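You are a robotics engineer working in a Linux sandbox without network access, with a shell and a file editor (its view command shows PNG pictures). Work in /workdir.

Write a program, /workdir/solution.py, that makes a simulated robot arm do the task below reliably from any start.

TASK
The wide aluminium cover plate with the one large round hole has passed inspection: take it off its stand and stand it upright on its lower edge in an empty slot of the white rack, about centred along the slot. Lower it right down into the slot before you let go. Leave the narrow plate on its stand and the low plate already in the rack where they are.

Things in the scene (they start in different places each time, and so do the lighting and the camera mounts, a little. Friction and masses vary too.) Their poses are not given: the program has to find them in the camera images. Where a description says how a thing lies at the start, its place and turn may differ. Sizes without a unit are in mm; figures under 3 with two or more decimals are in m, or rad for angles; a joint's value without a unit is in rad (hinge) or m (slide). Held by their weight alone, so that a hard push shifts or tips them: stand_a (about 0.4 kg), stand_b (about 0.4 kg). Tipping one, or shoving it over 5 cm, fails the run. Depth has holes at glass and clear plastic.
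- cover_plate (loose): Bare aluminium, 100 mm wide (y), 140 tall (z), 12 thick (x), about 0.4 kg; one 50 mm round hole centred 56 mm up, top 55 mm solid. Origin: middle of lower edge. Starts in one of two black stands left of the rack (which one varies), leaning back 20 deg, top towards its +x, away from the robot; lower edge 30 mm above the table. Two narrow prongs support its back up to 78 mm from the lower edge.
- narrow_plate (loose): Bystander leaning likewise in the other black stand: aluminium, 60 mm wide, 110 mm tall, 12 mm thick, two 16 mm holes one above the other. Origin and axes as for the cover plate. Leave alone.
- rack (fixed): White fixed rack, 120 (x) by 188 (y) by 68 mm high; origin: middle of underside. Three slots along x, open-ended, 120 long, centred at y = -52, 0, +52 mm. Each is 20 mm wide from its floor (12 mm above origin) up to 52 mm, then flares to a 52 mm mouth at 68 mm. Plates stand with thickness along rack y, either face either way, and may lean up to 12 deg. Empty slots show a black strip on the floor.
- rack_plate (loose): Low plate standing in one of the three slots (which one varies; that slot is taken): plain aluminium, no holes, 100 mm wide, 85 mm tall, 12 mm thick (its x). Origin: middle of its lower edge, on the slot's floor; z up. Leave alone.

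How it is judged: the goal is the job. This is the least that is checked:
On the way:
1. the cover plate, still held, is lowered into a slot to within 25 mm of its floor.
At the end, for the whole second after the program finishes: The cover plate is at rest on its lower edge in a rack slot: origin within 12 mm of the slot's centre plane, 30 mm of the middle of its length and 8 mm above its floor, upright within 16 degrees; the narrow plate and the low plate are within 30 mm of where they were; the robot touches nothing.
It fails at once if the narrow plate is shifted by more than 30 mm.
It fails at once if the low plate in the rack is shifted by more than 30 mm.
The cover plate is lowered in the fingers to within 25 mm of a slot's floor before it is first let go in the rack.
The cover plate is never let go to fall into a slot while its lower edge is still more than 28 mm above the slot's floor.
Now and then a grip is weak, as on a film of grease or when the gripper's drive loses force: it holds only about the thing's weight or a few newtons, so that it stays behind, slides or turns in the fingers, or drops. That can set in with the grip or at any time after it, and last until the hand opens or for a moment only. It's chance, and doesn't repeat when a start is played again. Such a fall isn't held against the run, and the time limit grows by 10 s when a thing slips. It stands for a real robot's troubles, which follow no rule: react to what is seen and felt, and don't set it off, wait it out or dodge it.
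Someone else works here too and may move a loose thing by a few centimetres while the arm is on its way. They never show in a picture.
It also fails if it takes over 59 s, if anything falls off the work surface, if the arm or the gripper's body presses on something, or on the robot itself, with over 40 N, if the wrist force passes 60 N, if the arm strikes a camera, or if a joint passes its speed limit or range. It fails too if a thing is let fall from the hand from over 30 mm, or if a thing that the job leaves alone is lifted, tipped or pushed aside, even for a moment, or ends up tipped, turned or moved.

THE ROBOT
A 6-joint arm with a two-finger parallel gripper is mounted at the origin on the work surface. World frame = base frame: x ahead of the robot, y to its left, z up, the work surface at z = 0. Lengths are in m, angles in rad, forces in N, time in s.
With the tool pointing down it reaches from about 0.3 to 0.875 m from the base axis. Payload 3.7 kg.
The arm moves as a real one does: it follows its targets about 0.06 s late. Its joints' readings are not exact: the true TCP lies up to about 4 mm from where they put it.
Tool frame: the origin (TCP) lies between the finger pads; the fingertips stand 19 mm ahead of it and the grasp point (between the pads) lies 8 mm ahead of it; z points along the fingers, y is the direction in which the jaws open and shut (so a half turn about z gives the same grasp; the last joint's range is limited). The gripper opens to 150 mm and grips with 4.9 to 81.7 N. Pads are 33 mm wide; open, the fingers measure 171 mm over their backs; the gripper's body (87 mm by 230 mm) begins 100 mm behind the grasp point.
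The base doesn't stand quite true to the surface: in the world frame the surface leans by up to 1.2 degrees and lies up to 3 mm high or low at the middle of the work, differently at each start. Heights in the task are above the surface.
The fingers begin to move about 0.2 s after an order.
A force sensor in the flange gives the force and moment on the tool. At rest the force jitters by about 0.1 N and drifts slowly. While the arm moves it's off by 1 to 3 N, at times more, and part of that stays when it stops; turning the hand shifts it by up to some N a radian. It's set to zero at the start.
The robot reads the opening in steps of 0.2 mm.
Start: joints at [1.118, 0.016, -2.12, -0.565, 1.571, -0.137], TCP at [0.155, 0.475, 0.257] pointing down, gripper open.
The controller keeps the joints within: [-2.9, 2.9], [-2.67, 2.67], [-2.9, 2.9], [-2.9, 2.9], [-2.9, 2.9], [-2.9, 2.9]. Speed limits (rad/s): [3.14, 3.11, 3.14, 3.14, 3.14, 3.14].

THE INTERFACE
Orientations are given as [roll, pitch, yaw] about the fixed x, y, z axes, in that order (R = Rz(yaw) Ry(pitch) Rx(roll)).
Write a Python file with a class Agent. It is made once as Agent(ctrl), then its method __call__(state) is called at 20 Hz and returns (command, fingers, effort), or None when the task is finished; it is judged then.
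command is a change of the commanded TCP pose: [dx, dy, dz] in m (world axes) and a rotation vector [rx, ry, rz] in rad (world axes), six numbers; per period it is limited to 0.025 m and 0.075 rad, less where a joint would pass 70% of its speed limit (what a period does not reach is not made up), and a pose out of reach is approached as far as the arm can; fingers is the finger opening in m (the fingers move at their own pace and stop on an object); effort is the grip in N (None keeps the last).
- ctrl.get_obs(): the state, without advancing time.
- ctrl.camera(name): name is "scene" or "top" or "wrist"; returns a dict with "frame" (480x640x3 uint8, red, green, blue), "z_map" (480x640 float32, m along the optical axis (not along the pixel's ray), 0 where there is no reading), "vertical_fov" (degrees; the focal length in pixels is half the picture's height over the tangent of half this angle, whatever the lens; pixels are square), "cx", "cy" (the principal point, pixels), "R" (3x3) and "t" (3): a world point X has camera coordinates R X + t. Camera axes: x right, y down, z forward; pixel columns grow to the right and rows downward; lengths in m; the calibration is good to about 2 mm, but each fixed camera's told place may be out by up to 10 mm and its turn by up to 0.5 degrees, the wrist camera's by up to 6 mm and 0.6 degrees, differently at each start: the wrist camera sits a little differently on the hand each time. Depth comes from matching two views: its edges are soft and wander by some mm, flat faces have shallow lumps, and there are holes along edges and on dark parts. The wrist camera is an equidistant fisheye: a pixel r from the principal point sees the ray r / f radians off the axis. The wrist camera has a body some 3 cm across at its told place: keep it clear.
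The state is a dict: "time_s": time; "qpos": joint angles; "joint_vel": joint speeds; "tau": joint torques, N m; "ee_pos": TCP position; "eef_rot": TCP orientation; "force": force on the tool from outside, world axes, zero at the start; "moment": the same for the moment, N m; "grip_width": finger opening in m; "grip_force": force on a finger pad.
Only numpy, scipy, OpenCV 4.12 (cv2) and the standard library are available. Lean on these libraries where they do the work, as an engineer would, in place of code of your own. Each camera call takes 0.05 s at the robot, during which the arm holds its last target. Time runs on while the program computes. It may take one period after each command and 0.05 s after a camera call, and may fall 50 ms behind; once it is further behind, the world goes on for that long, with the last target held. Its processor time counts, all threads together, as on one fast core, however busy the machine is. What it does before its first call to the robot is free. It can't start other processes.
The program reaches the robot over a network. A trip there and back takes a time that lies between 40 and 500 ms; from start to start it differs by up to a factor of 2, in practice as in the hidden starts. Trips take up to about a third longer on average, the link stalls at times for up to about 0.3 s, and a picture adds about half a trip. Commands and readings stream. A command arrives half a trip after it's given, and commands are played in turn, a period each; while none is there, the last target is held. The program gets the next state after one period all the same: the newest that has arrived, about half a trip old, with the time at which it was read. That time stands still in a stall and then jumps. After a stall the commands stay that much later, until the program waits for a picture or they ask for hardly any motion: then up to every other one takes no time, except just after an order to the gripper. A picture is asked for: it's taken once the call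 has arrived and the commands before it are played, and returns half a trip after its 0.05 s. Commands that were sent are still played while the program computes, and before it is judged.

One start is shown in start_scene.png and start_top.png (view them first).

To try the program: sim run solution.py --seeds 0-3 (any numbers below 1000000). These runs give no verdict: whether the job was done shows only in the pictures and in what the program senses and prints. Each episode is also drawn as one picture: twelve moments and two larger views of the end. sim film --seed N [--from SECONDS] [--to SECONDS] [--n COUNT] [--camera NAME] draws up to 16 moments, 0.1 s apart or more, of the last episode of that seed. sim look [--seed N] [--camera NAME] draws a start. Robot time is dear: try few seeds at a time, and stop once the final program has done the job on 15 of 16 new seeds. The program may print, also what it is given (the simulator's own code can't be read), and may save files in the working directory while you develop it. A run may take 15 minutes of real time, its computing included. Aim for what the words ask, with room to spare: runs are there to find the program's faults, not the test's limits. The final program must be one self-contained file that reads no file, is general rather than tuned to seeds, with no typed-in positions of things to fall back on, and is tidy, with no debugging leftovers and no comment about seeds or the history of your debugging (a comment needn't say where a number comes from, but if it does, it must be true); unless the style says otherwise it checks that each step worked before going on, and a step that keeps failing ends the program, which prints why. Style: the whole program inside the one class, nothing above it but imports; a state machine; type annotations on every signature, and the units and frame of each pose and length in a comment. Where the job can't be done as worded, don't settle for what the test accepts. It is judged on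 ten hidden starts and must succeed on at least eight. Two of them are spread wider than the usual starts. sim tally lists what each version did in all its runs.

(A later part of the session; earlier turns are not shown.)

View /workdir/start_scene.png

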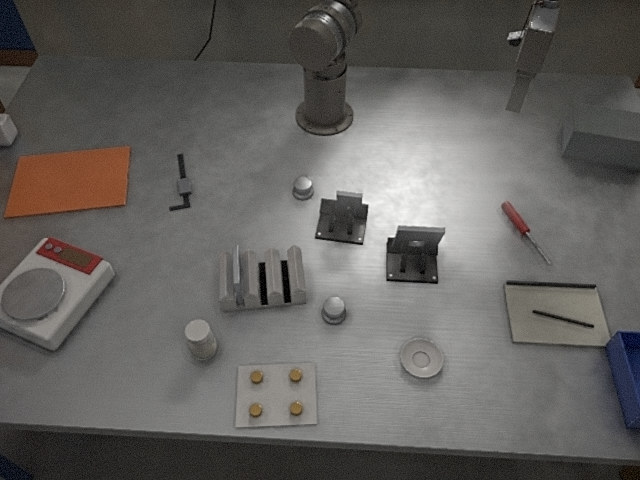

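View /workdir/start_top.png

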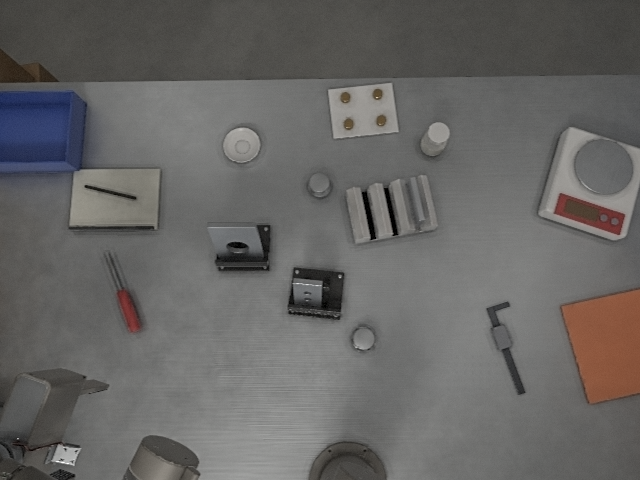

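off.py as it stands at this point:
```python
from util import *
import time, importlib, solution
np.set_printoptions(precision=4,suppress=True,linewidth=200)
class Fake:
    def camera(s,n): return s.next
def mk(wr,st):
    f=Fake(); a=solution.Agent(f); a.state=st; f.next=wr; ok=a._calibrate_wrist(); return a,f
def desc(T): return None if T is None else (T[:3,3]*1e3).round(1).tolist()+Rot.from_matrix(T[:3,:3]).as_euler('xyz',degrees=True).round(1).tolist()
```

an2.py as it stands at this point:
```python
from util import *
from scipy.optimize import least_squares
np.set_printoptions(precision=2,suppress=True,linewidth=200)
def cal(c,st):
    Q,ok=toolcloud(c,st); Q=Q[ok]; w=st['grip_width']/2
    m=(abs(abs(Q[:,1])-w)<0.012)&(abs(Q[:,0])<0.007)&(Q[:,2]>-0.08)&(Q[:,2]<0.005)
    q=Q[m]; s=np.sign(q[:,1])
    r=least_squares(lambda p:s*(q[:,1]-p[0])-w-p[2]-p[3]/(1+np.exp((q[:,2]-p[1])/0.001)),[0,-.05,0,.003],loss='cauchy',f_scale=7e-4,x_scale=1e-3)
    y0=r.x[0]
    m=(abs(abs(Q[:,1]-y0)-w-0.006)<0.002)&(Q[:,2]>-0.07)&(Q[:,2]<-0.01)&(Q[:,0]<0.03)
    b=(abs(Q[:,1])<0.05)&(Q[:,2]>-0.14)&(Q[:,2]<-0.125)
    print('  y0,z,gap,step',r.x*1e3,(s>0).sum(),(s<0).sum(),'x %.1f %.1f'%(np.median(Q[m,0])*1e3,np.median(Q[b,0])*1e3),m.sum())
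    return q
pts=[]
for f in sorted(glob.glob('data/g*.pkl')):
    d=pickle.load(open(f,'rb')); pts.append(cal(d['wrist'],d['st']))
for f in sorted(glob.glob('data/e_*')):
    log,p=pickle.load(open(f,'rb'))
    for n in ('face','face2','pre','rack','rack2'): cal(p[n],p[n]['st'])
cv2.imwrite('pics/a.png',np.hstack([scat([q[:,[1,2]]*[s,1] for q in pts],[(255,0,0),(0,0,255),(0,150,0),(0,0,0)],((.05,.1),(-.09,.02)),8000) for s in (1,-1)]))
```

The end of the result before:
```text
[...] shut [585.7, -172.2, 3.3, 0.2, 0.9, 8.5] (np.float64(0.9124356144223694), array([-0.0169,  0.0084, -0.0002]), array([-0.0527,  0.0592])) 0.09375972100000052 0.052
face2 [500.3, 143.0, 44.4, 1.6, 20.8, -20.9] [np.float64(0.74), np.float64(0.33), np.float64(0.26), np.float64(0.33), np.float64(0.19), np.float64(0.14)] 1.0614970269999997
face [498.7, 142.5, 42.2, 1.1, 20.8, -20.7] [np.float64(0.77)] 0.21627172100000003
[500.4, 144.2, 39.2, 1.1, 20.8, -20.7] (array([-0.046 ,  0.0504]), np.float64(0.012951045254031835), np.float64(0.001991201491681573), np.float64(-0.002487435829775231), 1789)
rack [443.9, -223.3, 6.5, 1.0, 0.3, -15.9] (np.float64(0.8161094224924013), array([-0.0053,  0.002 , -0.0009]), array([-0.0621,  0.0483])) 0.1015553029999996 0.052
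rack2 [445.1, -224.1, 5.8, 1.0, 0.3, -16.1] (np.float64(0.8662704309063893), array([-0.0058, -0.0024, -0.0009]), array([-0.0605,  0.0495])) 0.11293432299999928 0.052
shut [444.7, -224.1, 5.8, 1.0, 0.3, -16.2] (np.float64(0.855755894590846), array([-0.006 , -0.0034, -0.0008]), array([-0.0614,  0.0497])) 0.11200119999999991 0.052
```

```bash
cd /workdir; cat solution.py devtail.py > dev.py; sim run dev.py --seeds 0-1
```

```text
seed 0: ran (23.82 s, 0.2 s of it while the program computed)
  peaks (forces smoothed over 0.04 s; joint_speed as a share of its limit): {'wrist_N': 17.0, 'joint_speed': 0.43}
  printed:
    [0.0 survey #0] [0.0 inspect #2] [3.5 approach #3] 
    tag 59311
seed 1: ran (25.42 s, 0.21 s of it while the program computed)
  peaks (forces smoothed over 0.04 s; joint_speed as a share of its limit): {'wrist_N': 18.41, 'joint_speed': 0.45}
  printed:
    [0.0 survey #0] [0.0 inspect #2] [3.8 approach #3] 
    tag 08756
seed 0 drawn, picture: /workdir/pics/film_8_0.png
seed 1 drawn, picture: /workdir/pics/film_8_1.png
2 run
```

```bash
cd /workdir; cat > show.py <<'E'
import sys
from off import *
log,sh=pickle.load(open(f'data/r_{sys.argv[1]}.pkl','rb'))
t0,t1=float(sys.argv[2]),float(sys.argv[3]); k=int(sys.argv[4]) if len(sys.argv)>4 else 2
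np.set_printoptions(precision=1)
for s in log[::k]:
    if t0<=s['time_s']<=t1: print('%.2f'%s['time_s'],s['cur'],s['nshot'],s['target'][:3,3]*1e3,s['ee_pos']*1e3,'F',s['force'],'M',s['moment']*10,'w %.1f %.1f'%(s['grip_width']*1e3,s['grip_force']))
E
cat > shots.py <<'E'
import sys
from off import *
log,sh=pickle.load(open(f'data/r_{sys.argv[1]}.pkl','rb'))
ims=[]
for i in map(int,sys.argv[2:]):
    c=sh[i]['shot']; im=c['frame'][...,::-1].copy(); cv2.putText(im,f"{i} {sh[i]['cur']}",(5,20),0,.7,(0,255,255),2); ims.append(im)
while len(ims)%3: ims.append(ims[0]*0)
cv2.imwrite('pics/a.png',np.vstack([np.hstack(ims[i:i+3]) for i in range(0,len(ims),3)]))
E
python3 show.py 59311 5.5 30 3; python3 shots.py 59311 3 4 5 6 7 8 9 10 11
```

View /workdir/pics/a.png

View /workdir/pics/film_8_1.png

```text
5.53 approach 4 [550.2 121.5 187.2] [557.9 118.4 212.9] F [-0.  -0.2  0.2] M [-1.5 -3.7 -0.1] w 59.9 0.0
5.68 approach 4 [546.  123.3 173.5] [556.9 118.6 207.4] F [1.1 0.1 2.4] M [-1.6 -3.7 -0.1] w 59.9 0.0
5.83 approach 4 [541.8 125.1 159.9] [551.1 120.2 192.4] F [ 0.2 -0.5  0. ] M [-1.4 -3.7 -0. ] w 43.8 0.0
5.97 approach 4 [537.7 126.8 146.8] [548.1 122.3 180.5] F [ 0.7 -0.3  1.8] M [-1.4 -3.7 -0.1] w 40.1 0.0
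6.12 approach 4 [536.8 127.2 143.9] [543.7 124.3 166.7] F [0.1 0.2 0.8] M [-1.6 -3.7 -0.1] w 39.9 0.0
6.28 approach 4 [536.8 127.2 143.9] [539.5 126.1 153.1] F [-0.3  0.2  0.7] M [-1.4 -3.9 -0.2] w 39.9 0.0
6.90 approach 5 [536.8 127.2 143.9] [536.8 127.4 143.9] F [-0.3  0.1  1.1] M [-1.5 -3.6 -0.3] w 39.9 0.0
7.04 approach 5 [536.8 127.2 143.9] [536.9 127.4 144.2] F [-0.1  0.5  0.7] M [-1.3 -3.4 -0. ] w 39.9 0.0
7.17 approach 5 [536.8 127.2 143.9] [536.9 127.4 144.2] F [-0.3  0.6  0.3] M [-1.3 -3.5  0. ] w 39.9 0.0
7.33 approach 5 [536.8 127.2 143.9] [536.9 127.4 144.2] F [0.1 0.5 0.7] M [-1.4 -3.5 -0.2] w 38.6 0.0
7.49 approach 5 [536.8 127.2 143.9] [537.  127.4 144.3] F [ 6.5 -0.3 -3.5] M [ -5.3 -22.5  -2. ] w 13.7 3.8
7.63 approach 5 [536.8 127.2 143.9] [537.  127.4 144.3] F [ 0.7  0.2 -2.8] M [-3.2 -8.3 -0.1] w 11.9 20.0
7.78 approach 5 [536.8 127.2 143.9] [537.  127.4 144.3] F [ 0.7  0.4 -3. ] M [-3.4 -8.4 -0.1] w 11.9 20.0
7.94 approach 5 [536.8 127.2 143.9] [537.  127.4 144.3] F [ 0.8  0.5 -3. ] M [-3.3 -8.4 -0.1] w 11.9 20.0
8.54 approach 6 [537.2 127.1 145.1] [537.  127.4 144.3] F [ 0.9  0.4 -2.9] M [-3.2 -8.5 -0.2] w 11.9 20.0
8.71 approach 6 [539.5 126.1 151.8] [537.  127.4 144.3] F [ 0.9  0.2 -3. ] M [-3.4 -8.5 -0.3] w 11.9 20.0
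8.86 approach 6 [540.7 125.6 155.2] [537.  127.4 144.3] F [ 0.8  0.3 -3.5] M [-3.3 -8.8 -0.2] w 11.9 20.0
8.97 approach 6 [540.7 125.6 155.2] [536.6 127.3 146. ] F [-1.1 -0.5 -4.9] M [-3.3 -7.4  0.2] w 11.9 20.0
9.63 approach 7 [541.7 125.2 158.2] [540.9 125.8 156. ] F [ 0.4  0.2 -4.7] M [-3.3 -7.9 -0.1] w 11.9 20.0
9.79 approach 7 [546.4 123.2 171.6] [540.9 125.8 155.9] F [ 0.1  0.2 -4.6] M [-3.2 -8.1  0. ] w 11.9 20.0
9.93 approach 7 [551.2 121.2 185.6] [540.2 125.6 155.6] F [-0.4  0.3 -5. ] M [-3.3 -8.  -0.3] w 11.9 20.0
10.08 approach 7 [553.6 120.2 192.6] [542.2 124.3 162.8] F [-0.3  1.1 -5.9] M [-3.2 -7.6 -0.1] w 11.9 20.0
10.22 approach 7 [553.6 120.2 196.8] [549.1 122.6 177.3] F [ 0.1  0.3 -4. ] M [-3.2 -8.9 -0.5] w 11.9 20.0
10.38 approach 7 [553.6 120.2 217.2] [552.5 120.7 189.5] F [ 0.  -0.1 -4.5] M [-3.2 -7.7 -0. ] w 11.9 20.0
10.53 approach 7 [553.6 120.2 246.2] [554.4 120.2 194.2] F [ 0.5  0.3 -4.8] M [-3.1 -8.4 -0.1] w 11.9 20.0
10.67 approach 7 [553.6 120.2 274. ] [551.7 120.1 198.7] F [ 0.7 -0.4 -6. ] M [-3.7 -8.7 -0. ] w 11.9 20.0
10.84 approach 7 [553.6 120.2 288.6] [552.8 120.1 228.8] F [-0.1 -0.6 -6. ] M [-3.1 -8.3 -0.1] w 11.9 20.0
10.98 approach 7 [553.6 120.  290. ] [553.5 120.1 257.8] F [ 0.6 -0.3 -4.8] M [-3.3 -8.1  0. ] w 11.9 20.0
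11.13 approach 7 [551.6 113.4 290. ] [554.3 120.2 283.2] F [-0.1 -0.5 -3.2] M [-2.8 -7.4 -0.1] w 11.9 20.0
11.28 approach 7 [544.6  89.6 290.1] [554.3 120.2 291.4] F [ 0.1 -0.  -4.6] M [-3.2 -8.2 -0.2] w 11.9 20.0
11.44 approach 7 [534.5  55.  290.3] [552.6 119.1 289.7] F [ 0.4  0.4 -5.7] M [-2.3 -8.1 -0.5] w 11.9 20.0
11.58 approach 7 [524.   19.4 290.5] [549.4 107.3 289. ] F [ 1.   2.1 -5. ] M [-1.3 -8.8 -0.9] w 11.9 20.0
11.73 approach 7 [513.6 -16.1 290.6] [540.5  77.5 289.4] F [ 3.5 -1.1 -4.2] M [-3.2 -7.7 -0.5] w 11.9 20.0
11.87 approach 7 [503.1 -51.7 290.8] [530.7  45.4 289.8] F [ 1.2 -1.2 -5. ] M [-4.1 -6.8 -0.4] w 11.9 20.0
12.03 approach 7 [492.7 -87.2 291. ] [519.    5.7 290.1] F [ 4.  -2.6 -6.3] M [-4.1 -6.5 -0.5] w 11.9 20.0
12.19 approach 7 [ 482.2 -122.8  291.1] [508.  -31.7 290.3] F [ 5.4 -3.5 -5.1] M [-4.5 -5.9 -0.7] w 11.9 20.0
12.32 approach 7 [ 471.8 -158.4  291.3] [499.2 -61.3 290.4] F [ 6.4 -3.1 -5.9] M [-4.4 -5.4 -0.6] w 11.9 20.0
12.48 approach 7 [ 461.6 -193.   291.5] [ 487.6 -100.7  290.6] F [ 6.1 -3.5 -4.8] M [-4.5 -4.8 -0.8] w 11.9 20.0
12.63 approach 7 [ 454.6 -216.7  291.6] [ 477.2 -136.1  290.8] F [ 6.2 -5.6 -4.2] M [-4.5 -4.1 -0.9] w 11.9 20.0
12.78 approach 7 [ 452.6 -223.4  291.6] [ 466.7 -171.6  290.9] F [ 6.  -7.6 -4.8] M [-4.4 -3.6 -1. ] w 11.9 20.0
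12.92 approach 7 [ 452.6 -223.6  291.6] [ 457.9 -200.7  290.9] F [  6.9 -10.7  -5.8] M [-5.9 -2.5 -1.1] w 11.9 20.0
13.08 approach 8 [ 452.6 -223.6  291.6] [ 451.9 -221.1  291.3] F [  7.7 -10.5  -4.6] M [-5.5 -2.  -1. ] w 11.9 20.0
13.70 approach 8 [ 453.3 -219.1  286. ] [ 452.5 -223.3  291.7] F [  7.  -10.   -5.1] M [-3.7 -2.6 -1. ] w 11.9 20.0
13.86 approach 8 [ 454.6 -210.3  274.9] [ 452.6 -223.3  291.8] F [  6.8 -10.2  -5.2] M [-3.8 -2.5 -1.1] w 11.9 20.0
13.97 approach 8 [ 455.9 -201.4  263.7] [ 452.9 -223.4  292. ] F [  6.1 -10.4  -4.3] M [-4.2 -1.8 -1. ] w 11.9 20.0
14.13 approach 8 [ 457.3 -192.6  252.6] [ 454.4 -217.   284.1] F [  7.1 -10.5  -4.5] M [-4.2 -2.7 -1.2] w 11.9 20.0
14.29 approach 8 [ 458.6 -183.7  241.4] [ 454.9 -206.2  270.1] F [ 7.3 -9.9 -4.7] M [-3.9 -2.4 -1.3] w 11.9 20.0
14.44 approach 8 [ 459.7 -176.7  232.6] [ 456.6 -197.6  259.4] F [  7.4 -10.2  -5.7] M [-4.1 -2.7 -1.2] w 11.9 20.0
14.59 approach 8 [ 459.8 -176.3  228.9] [ 457.9 -188.8  248.4] F [  7.4 -10.2  -5.1] M [-4.2 -2.5 -1.2] w 11.9 20.0
14.76 approach 8 [ 459.8 -176.   214.6] [ 459.3 -179.1  236.1] F [  7.4 -10.2  -4.9] M [-3.7 -2.9 -1.1] w 11.9 20.0
14.90 approach 8 [ 459.8 -175.8  202.8] [ 459.3 -175.3  230.8] F [  6.7 -10.3  -5.3] M [-3.3 -1.9 -1.2] w 11.9 20.0
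15.01 approach 8 [ 459.8 -175.8  202.1] [ 461.3 -176.5  229.3] F [  6.9 -10.8  -2.9] M [-4.4 -3.  -1.1] w 11.9 20.0
15.20 approach 9 [ 459.8 -175.8  202.1] [ 460.  -175.7  208.8] F [  7.4 -10.7  -5. ] M [-4.  -2.5 -1.3] w 11.9 20.0
15.80 approach 9 [ 460.  -176.4  200.9] [ 459.9 -175.7  202.4] F [  7.3 -10.3  -5.2] M [-4.1 -2.6 -1.2] w 11.9 20.0
15.96 approach 9 [ 460.  -176.5  196.3] [ 459.9 -175.7  202.4] F [  7.3 -10.3  -5.2] M [-4.1 -2.5 -1.3] w 11.9 20.0
16.11 approach 9 [ 460.  -176.3  187.5] [ 460.2 -175.8  202.6] F [  7.1 -10.3  -5. ] M [-4.  -2.4 -1.2] w 11.9 20.0
16.27 approach 9 [ 460.1 -176.1  178.6] [ 461.2 -176.5  201.7] F [  7.2 -10.7  -3.7] M [-3.8 -2.4 -1.1] w 11.9 20.0
16.40 approach 9 [ 460.1 -176.   169.7] [ 460.7 -176.3  193.3] F [  6.3 -11.   -4.5] M [-3.9 -2.4 -1.1] w 11.9 20.0
16.57 approach 9 [ 460.1 -175.8  160.9] [ 459.9 -175.9  181.8] F [ 7.2 -9.9 -4.6] M [-3.8 -2.4 -1.2] w 11.9 20.0
16.72 approach 9 [ 460.1 -175.6  152. ] [ 460.2 -176.   175.4] F [ 7.  -9.4 -4.2] M [-4.  -2.7 -1. ] w 11.9 20.0
16.84 approach 9 [ 460.2 -175.4  143.2] [ 460.4 -176.1  168.4] F [  8.  -10.1  -4.4] M [-3.9 -2.6 -1.2] w 11.9 20.0
17.02 approach 9 [ 460.2 -175.4  138.8] [ 460.  -175.9  157.5] F [  7.1 -10.3  -4.2] M [-4.  -2.4 -1.1] w 11.9 20.0
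17.16 approach 9 [ 460.2 -175.4  138.8] [ 460.1 -175.9  149.3] F [ 6.9 -9.8 -4.1] M [-4.1 -2.4 -1.2] w 11.9 20.0
17.71 approach 10 [ 460.2 -175.4  138.2] [ 460.  -175.1  138.7] F [  6.5 -10.7  -5.4] M [-4.1 -2.5 -1.3] w 11.9 20.0
17.88 approach 10 [ 460.2 -175.3  137. ] [ 460.2 -175.2  139. ] F [  6.8 -10.2  -5.5] M [-4.1 -2.4 -1.1] w 11.9 20.0
18.02 approach 10 [ 460.2 -175.3  135.8] [ 460.3 -175.2  139.1] F [  6.9 -10.1  -5.3] M [-3.7 -2.  -1.1] w 11.9 20.0
18.13 approach 10 [ 460.2 -175.3  134.6] [ 461.  -175.6  139.5] F [  6.9 -10.1  -4.7] M [-3.9 -2.6 -1.1] w 11.9 20.0
18.32 approach 10 [ 460.2 -175.3  133.4] [ 460.7 -175.4  137.3] F [  7.4 -10.7  -4.7] M [-4.1 -2.4 -1.1] w 11.9 20.0
18.45 approach 10 [ 460.2 -175.2  132.3] [ 460.4 -175.2  135.8] F [  7.  -10.7  -4.5] M [-4.2 -2.6 -1.2] w 11.9 20.0
18.63 approach 10 [ 460.2 -175.2  131.1] [ 460.3 -175.2  134.2] F [  7.3 -10.3  -5. ] M [-4.  -2.4 -1.2] w 11.9 20.0
18.77 approach 10 [ 460.2 -175.2  129.9] [ 460.3 -175.1  133.3] F [  7.1 -10.3  -4.6] M [-4.  -2.6 -1.1] w 11.9 20.0
18.93 approach 10 [ 460.2 -175.2  128.7] [ 460.3 -175.1  132.1] F [  7.6 -10.4  -4.9] M [-4.1 -2.7 -1.3] w 11.9 20.0
19.07 approach 10 [ 460.2 -175.1  127.5] [ 460.3 -175.1  130.9] F [  7.4 -11.   -4.8] M [-4.1 -2.7 -1.3] w 11.9 20.0
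19.23 approach 10 [ 460.2 -175.1  126.3] [ 460.3 -175.   129.7] F [  7.4 -10.1  -4.2] M [-3.9 -2.6 -1.2] w 11.9 20.0
19.38 approach 10 [ 460.2 -175.1  126. ] [ 460.9 -175.4  129.3] F [ 5.1 -9.7  3.3] M [-1.1  4.7 -1.1] w 11.9 20.0
19.53 approach 11 [ 460.2 -175.1  126. ] [ 461.9 -175.9  129.2] F [ 4.1 -8.8 11.6] M [ 0.9  8.  -1.1] w 11.9 20.0
20.13 approach 11 [ 460.2 -175.1  126. ] [ 462.7 -176.3  129.2] F [ 3.1 -8.  17. ] M [ 2.5  9.9 -0.8] w 11.9 20.0
20.28 approach 11 [ 460.2 -175.1  126. ] [ 462.7 -176.3  129.2] F [ 3.  -8.2 17. ] M [ 2.4  9.9 -1.1] w 11.9 20.0
20.43 approach 11 [ 460.2 -175.1  126. ] [ 462.7 -176.3  129.2] F [ 3.2 -8.3 16.6] M [ 2.3  9.9 -0.8] w 11.9 20.0
20.58 approach 11 [ 460.2 -175.1  126. ] [ 461.9 -175.9  128.1] F [ 7.6 -9.9  0.6] M [-3.6 -2.7 -1.3] w 19.1 0.0
20.73 approach 11 [ 460.2 -175.1  126. ] [ 460.8 -175.2  126.8] F [  7.3 -10.   -0.1] M [-3.9 -2.7 -1.2] w 33.9 0.0
20.88 approach 11 [ 460.2 -175.3  133.8] [ 460.6 -175.1  126.5] F [  7.4 -10.4   0.4] M [-3.8 -2.7 -1.1] w 34.9 0.0
21.01 approach 11 [ 460.1 -175.7  155. ] [ 460.5 -175.1  126.4] F [  7.2 -10.1   0.2] M [-3.8 -2.7 -1.1] w 34.9 0.0
21.18 approach 11 [ 460.1 -176.1  176.9] [ 459.1 -174.3  126. ] F [  7.4 -10.2  -0.5] M [-4.  -2.7 -1.4] w 34.9 0.0
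21.33 approach 11 [ 460.  -176.5  198.1] [ 458.6 -174.   138.7] F [  8.1 -10.2  -1.2] M [-3.9 -2.6 -1.2] w 34.9 0.0
21.45 approach 11 [ 460.  -176.6  205.9] [ 459.6 -174.6  157.5] F [  6.9 -10.6  -0.4] M [-3.9 -2.5 -1.1] w 34.9 0.0
21.62 approach 11 [ 460.  -176.6  205.9] [ 459.9 -175.   183.7] F [  7.7 -10.2  -0.7] M [-4.  -2.6 -1.1] w 34.9 0.0
22.15 approach 12 [ 460.  -176.6  205.9] [ 460.  -176.3  206. ] F [  7.  -10.   -0.2] M [-3.9 -2.6 -1.2] w 34.9 0.0
```

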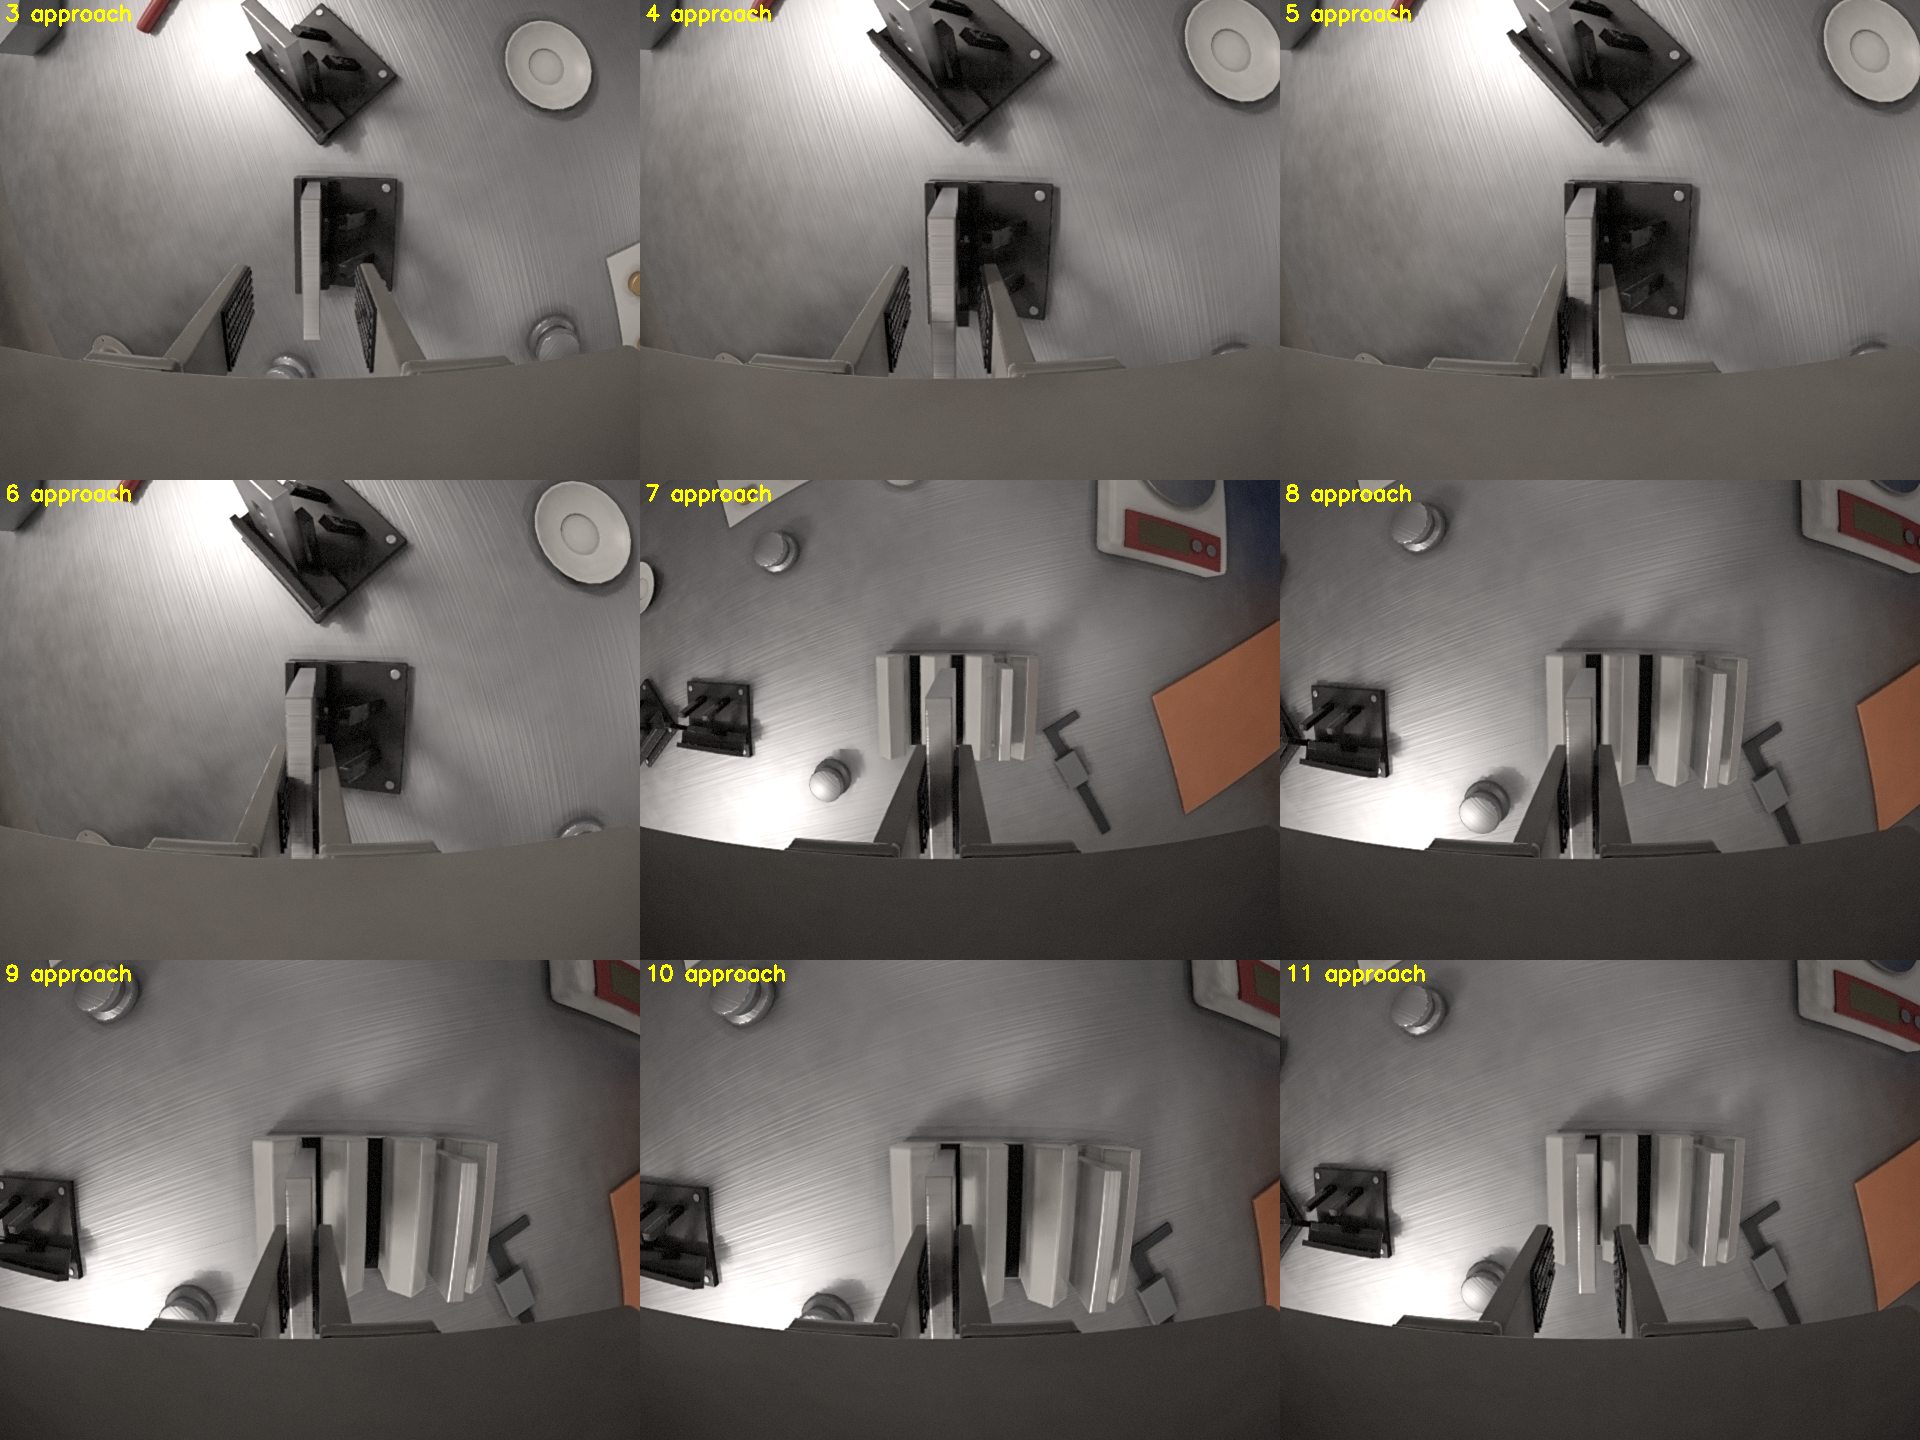

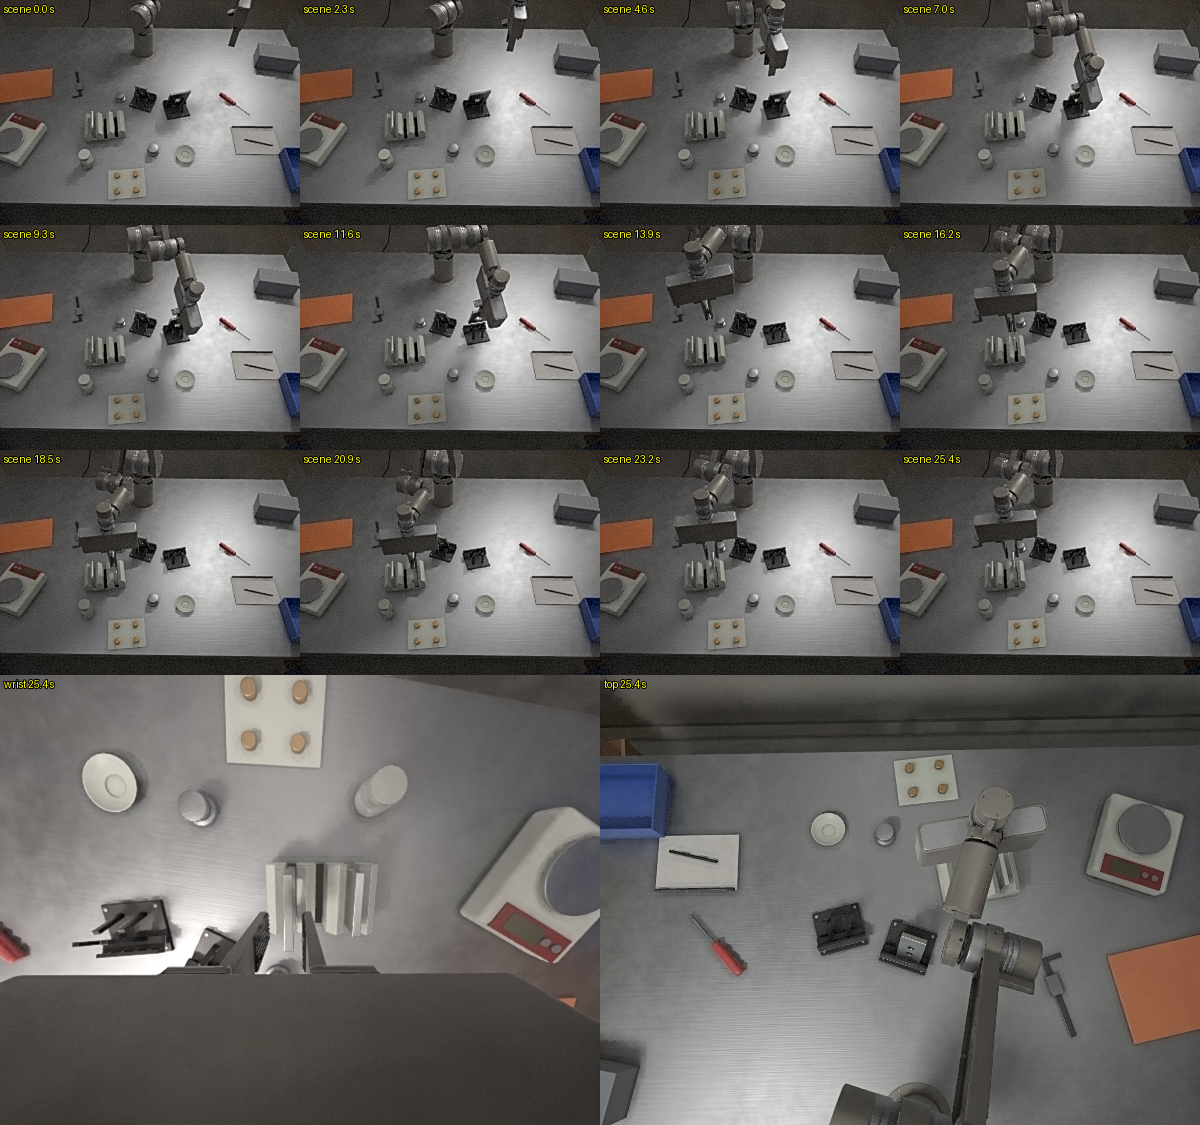

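```bash
cd /workdir; cat >> off.py <<'E'
def load(tag):
    log,sh=pickle.load(open(f'data/r_{tag}.pkl','rb'))
    a,f=mk(sh[0]['shot'],sh[0]['st'])
    def view(i):
        f.next=sh[i]['shot']; a.state=sh[i]['st']; return a._look(sh[i]['name'])
    return a,log,sh,view
E
cat > t2.py <<'E'
from off import *
rows=[]
for tag in ('59311','08756'):
    a,log,sh,view=load(tag); print(desc(a.mount))
    ims=[]
    pts=[];al=[];p2=[]
    for i in (4,5,7,9):
        v=view(i); Q=a._into(v.tool,v.points); pts.append(Q[abs(Q[:,1])<0.004][:,[0,2]]); p2.append(Q[(Q[:,0]>0.02)&(Q[:,0]<0.06)][:,[1,2]])
        Q=a._into(v.tool,v.grid[v.valid]); al.append(Q[abs(Q[:,1])<0.004][:,[0,2]])
    C=[(255,0,0),(0,0,255),(0,150,0),(0,0,0)]
    rows.append(np.hstack([scat(p,C,((-.06,.08),(-.06,.15)),4000) for p in (pts,al)]+[scat(p2,C,((-.04,.04),(-.06,.15)),4000)]))
cv2.imwrite('pics/a.png',np.vstack(rows))
E
python3 t2.py;  python3 show.py 08756 7.5 9 2;python3 show.py 08756 19.5 23 3
```

View /workdir/pics/a.png

```text
[76.0, 9.1, -186.5, -13.3, 0.0, 89.9]
[76.9, 15.3, -188.7, -13.3, 0.0, 89.9]
7.53 approach 5 [473.6 185.8 139.1] [473.5 185.9 139.2] F [ 3.3  2.9 -2.3] M [ 0.8 -4.3 -0.7] w 39.9 0.0
7.62 approach 5 [473.6 185.8 139.1] [473.5 185.9 139.2] F [ 3.5  3.2 -2. ] M [ 0.9 -4.1 -0.5] w 39.9 0.0
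7.73 approach 5 [473.6 185.8 139.1] [473.5 185.9 139.2] F [ 3.4  3.1 -1.8] M [ 0.7 -4.1 -0.6] w 39.9 0.0
7.84 approach 5 [473.6 185.8 139.1] [473.6 185.9 139.2] F [ 3.3  3.  -1.9] M [ 0.8 -4.1 -0.5] w 39.9 0.0
7.92 approach 5 [473.6 185.8 139.1] [473.6 185.9 139.2] F [ 3.2  2.9 -1.9] M [ 0.8 -4.1 -0.5] w 38.6 0.0
8.04 approach 5 [473.6 185.8 139.1] [473.6 185.9 139.2] F [ 3.3  2.6 -1.7] M [ 0.7 -4.  -0.6] w 20.8 0.0
8.13 approach 5 [473.6 185.8 139.1] [473.6 186.  139.4] F [ 2.3  2.6 -4.8] M [ 0.4 -4.9 -0.4] w 11.9 20.0
8.24 approach 5 [473.6 185.8 139.1] [473.6 186.  139.4] F [ 3.   2.7 -4.7] M [ 1.  -6.1 -0.5] w 11.9 20.0
8.34 approach 5 [473.6 185.8 139.1] [473.6 186.  139.4] F [ 3.5  2.7 -4.7] M [ 1.  -6.1 -0.4] w 11.9 20.0
8.43 approach 5 [473.6 185.8 139.1] [473.6 186.  139.4] F [ 3.2  3.1 -4.9] M [ 0.9 -6.2 -0.4] w 11.9 20.0
8.52 approach 6 [473.6 185.8 139.1] [473.6 186.  139.4] F [ 2.9  2.8 -4.6] M [ 1.  -6.3 -0.5] w 11.9 20.0
19.50 approach 10 [ 580.  -121.2  130.8] [ 580.4 -121.1  135.8] F [-6.4 -0.6 -4.3] M [-0.2  0.1 -0.2] w 11.9 20.0
19.68 approach 10 [ 580.  -121.2  129.6] [ 580.9 -121.3  135.1] F [-7.  -0.8 -4. ] M [-0.3 -0.1 -0.3] w 11.9 20.0
19.79 approach 10 [ 579.9 -121.2  128.4] [ 580.4 -121.1  133.4] F [-6.1 -1.  -4.7] M [-0.   0.  -0.3] w 11.9 20.0
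19.97 approach 10 [ 579.9 -121.2  127.2] [ 580.2 -121.1  131.5] F [-6.1 -0.3 -4.3] M [-0.1  0.1 -0.3] w 11.9 20.0
20.07 approach 10 [ 579.9 -121.2  126. ] [ 580.1 -121.1  130.7] F [-6.9 -0.8 -4.2] M [-0.2  0.  -0.3] w 11.9 20.0
20.27 approach 10 [ 579.9 -121.2  124.9] [ 580.1 -121.   129. ] F [-6.1 -0.2 -4.6] M [-0.2 -0.  -0.4] w 11.9 20.0
20.42 approach 10 [ 579.9 -121.2  123.7] [ 580.  -121.   127.8] F [-6.  -0.1 -4.7] M [-0.  -0.  -0.1] w 11.9 20.0
20.57 approach 10 [ 579.8 -121.2  122.9] [ 580.4 -121.2  127.2] F [-7.5 -0.3  1.7] M [ 1.1  7.4 -0.6] w 11.9 20.0
20.70 approach 10 [ 579.8 -121.2  122.9] [ 581.1 -121.3  127.1] F [-9.2  0.6  9.3] M [ 3.6 11.9 -0.5] w 11.9 20.0
21.46 approach 11 [ 579.8 -121.2  122.9] [ 582.7 -121.9  127. ] F [-11.8   1.4  17.9] M [ 5.8 16.9 -0.2] w 11.9 20.0
21.61 approach 11 [ 579.8 -121.2  122.9] [ 582.7 -121.9  127. ] F [-11.7   1.1  18.1] M [ 5.7 16.8 -0.3] w 11.9 20.0
21.77 approach 11 [ 579.8 -121.2  122.9] [ 582.7 -121.9  127. ] F [-11.6   1.1  17.7] M [ 5.6 16.8 -0.3] w 11.9 20.0
21.91 approach 11 [ 579.8 -121.2  122.9] [ 582.7 -121.9  127. ] F [-11.6   1.1  17.6] M [ 5.6 16.9 -0.3] w 11.9 20.0
22.06 approach 11 [ 579.8 -121.2  122.9] [ 581.5 -121.5  125.2] F [-5.7 -0.6  0.4] M [-0.2  0.1 -0.2] w 21.5 0.0
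22.21 approach 11 [ 579.9 -121.2  125.9] [ 580.4 -121.1  123.5] F [-5.9 -0.4  0.2] M [-0.2  0.1 -0.3] w 34.3 0.0
22.36 approach 11 [ 580.2 -121.2  144.7] [ 580.2 -121.1  123.3] F [-5.9 -0.5  0.6] M [-0.2  0.  -0.2] w 34.9 0.0
22.52 approach 11 [ 580.6 -121.2  166.5] [ 580.1 -121.   123.2] F [-6.1 -0.6  0.6] M [-0.3 -0.1 -0.4] w 34.9 0.0
22.68 approach 11 [ 580.9 -121.3  188.3] [ 578.8 -120.6  122.9] F [-5.6 -0.6 -0.2] M [-0.1 -0.1 -0.1] w 34.9 0.0
22.82 approach 11 [ 581.1 -121.3  202.3] [ 578.1 -120.5  136.2] F [-6.  -0.7 -0.7] M [-0.1  0.2 -0.3] w 34.9 0.0
22.97 approach 11 [ 581.2 -121.3  202.9] [ 579.9 -121.1  160.8] F [-5.8  0.   0.3] M [-0.1  0.1 -0.2] w 34.9 0.0
```

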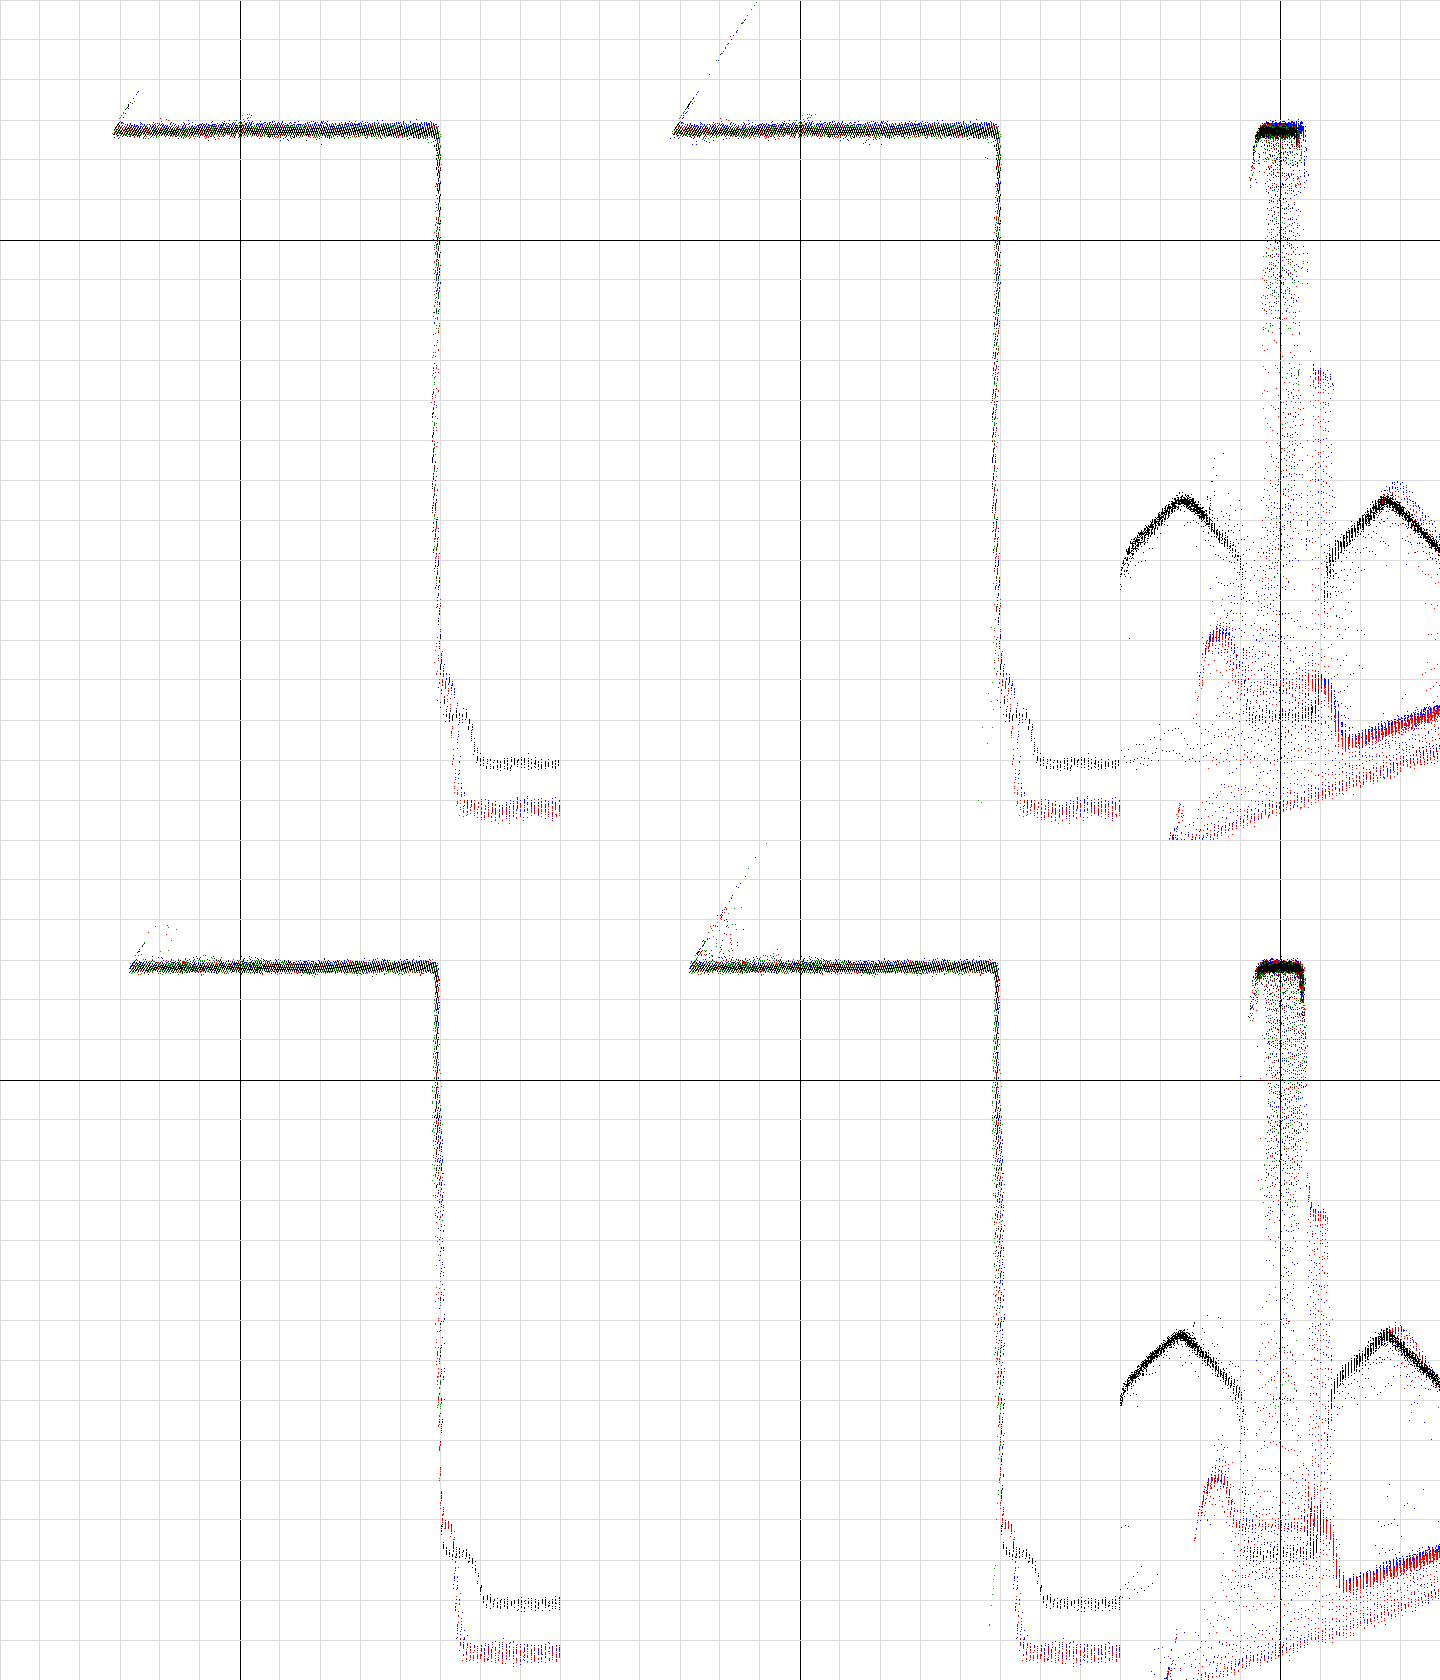

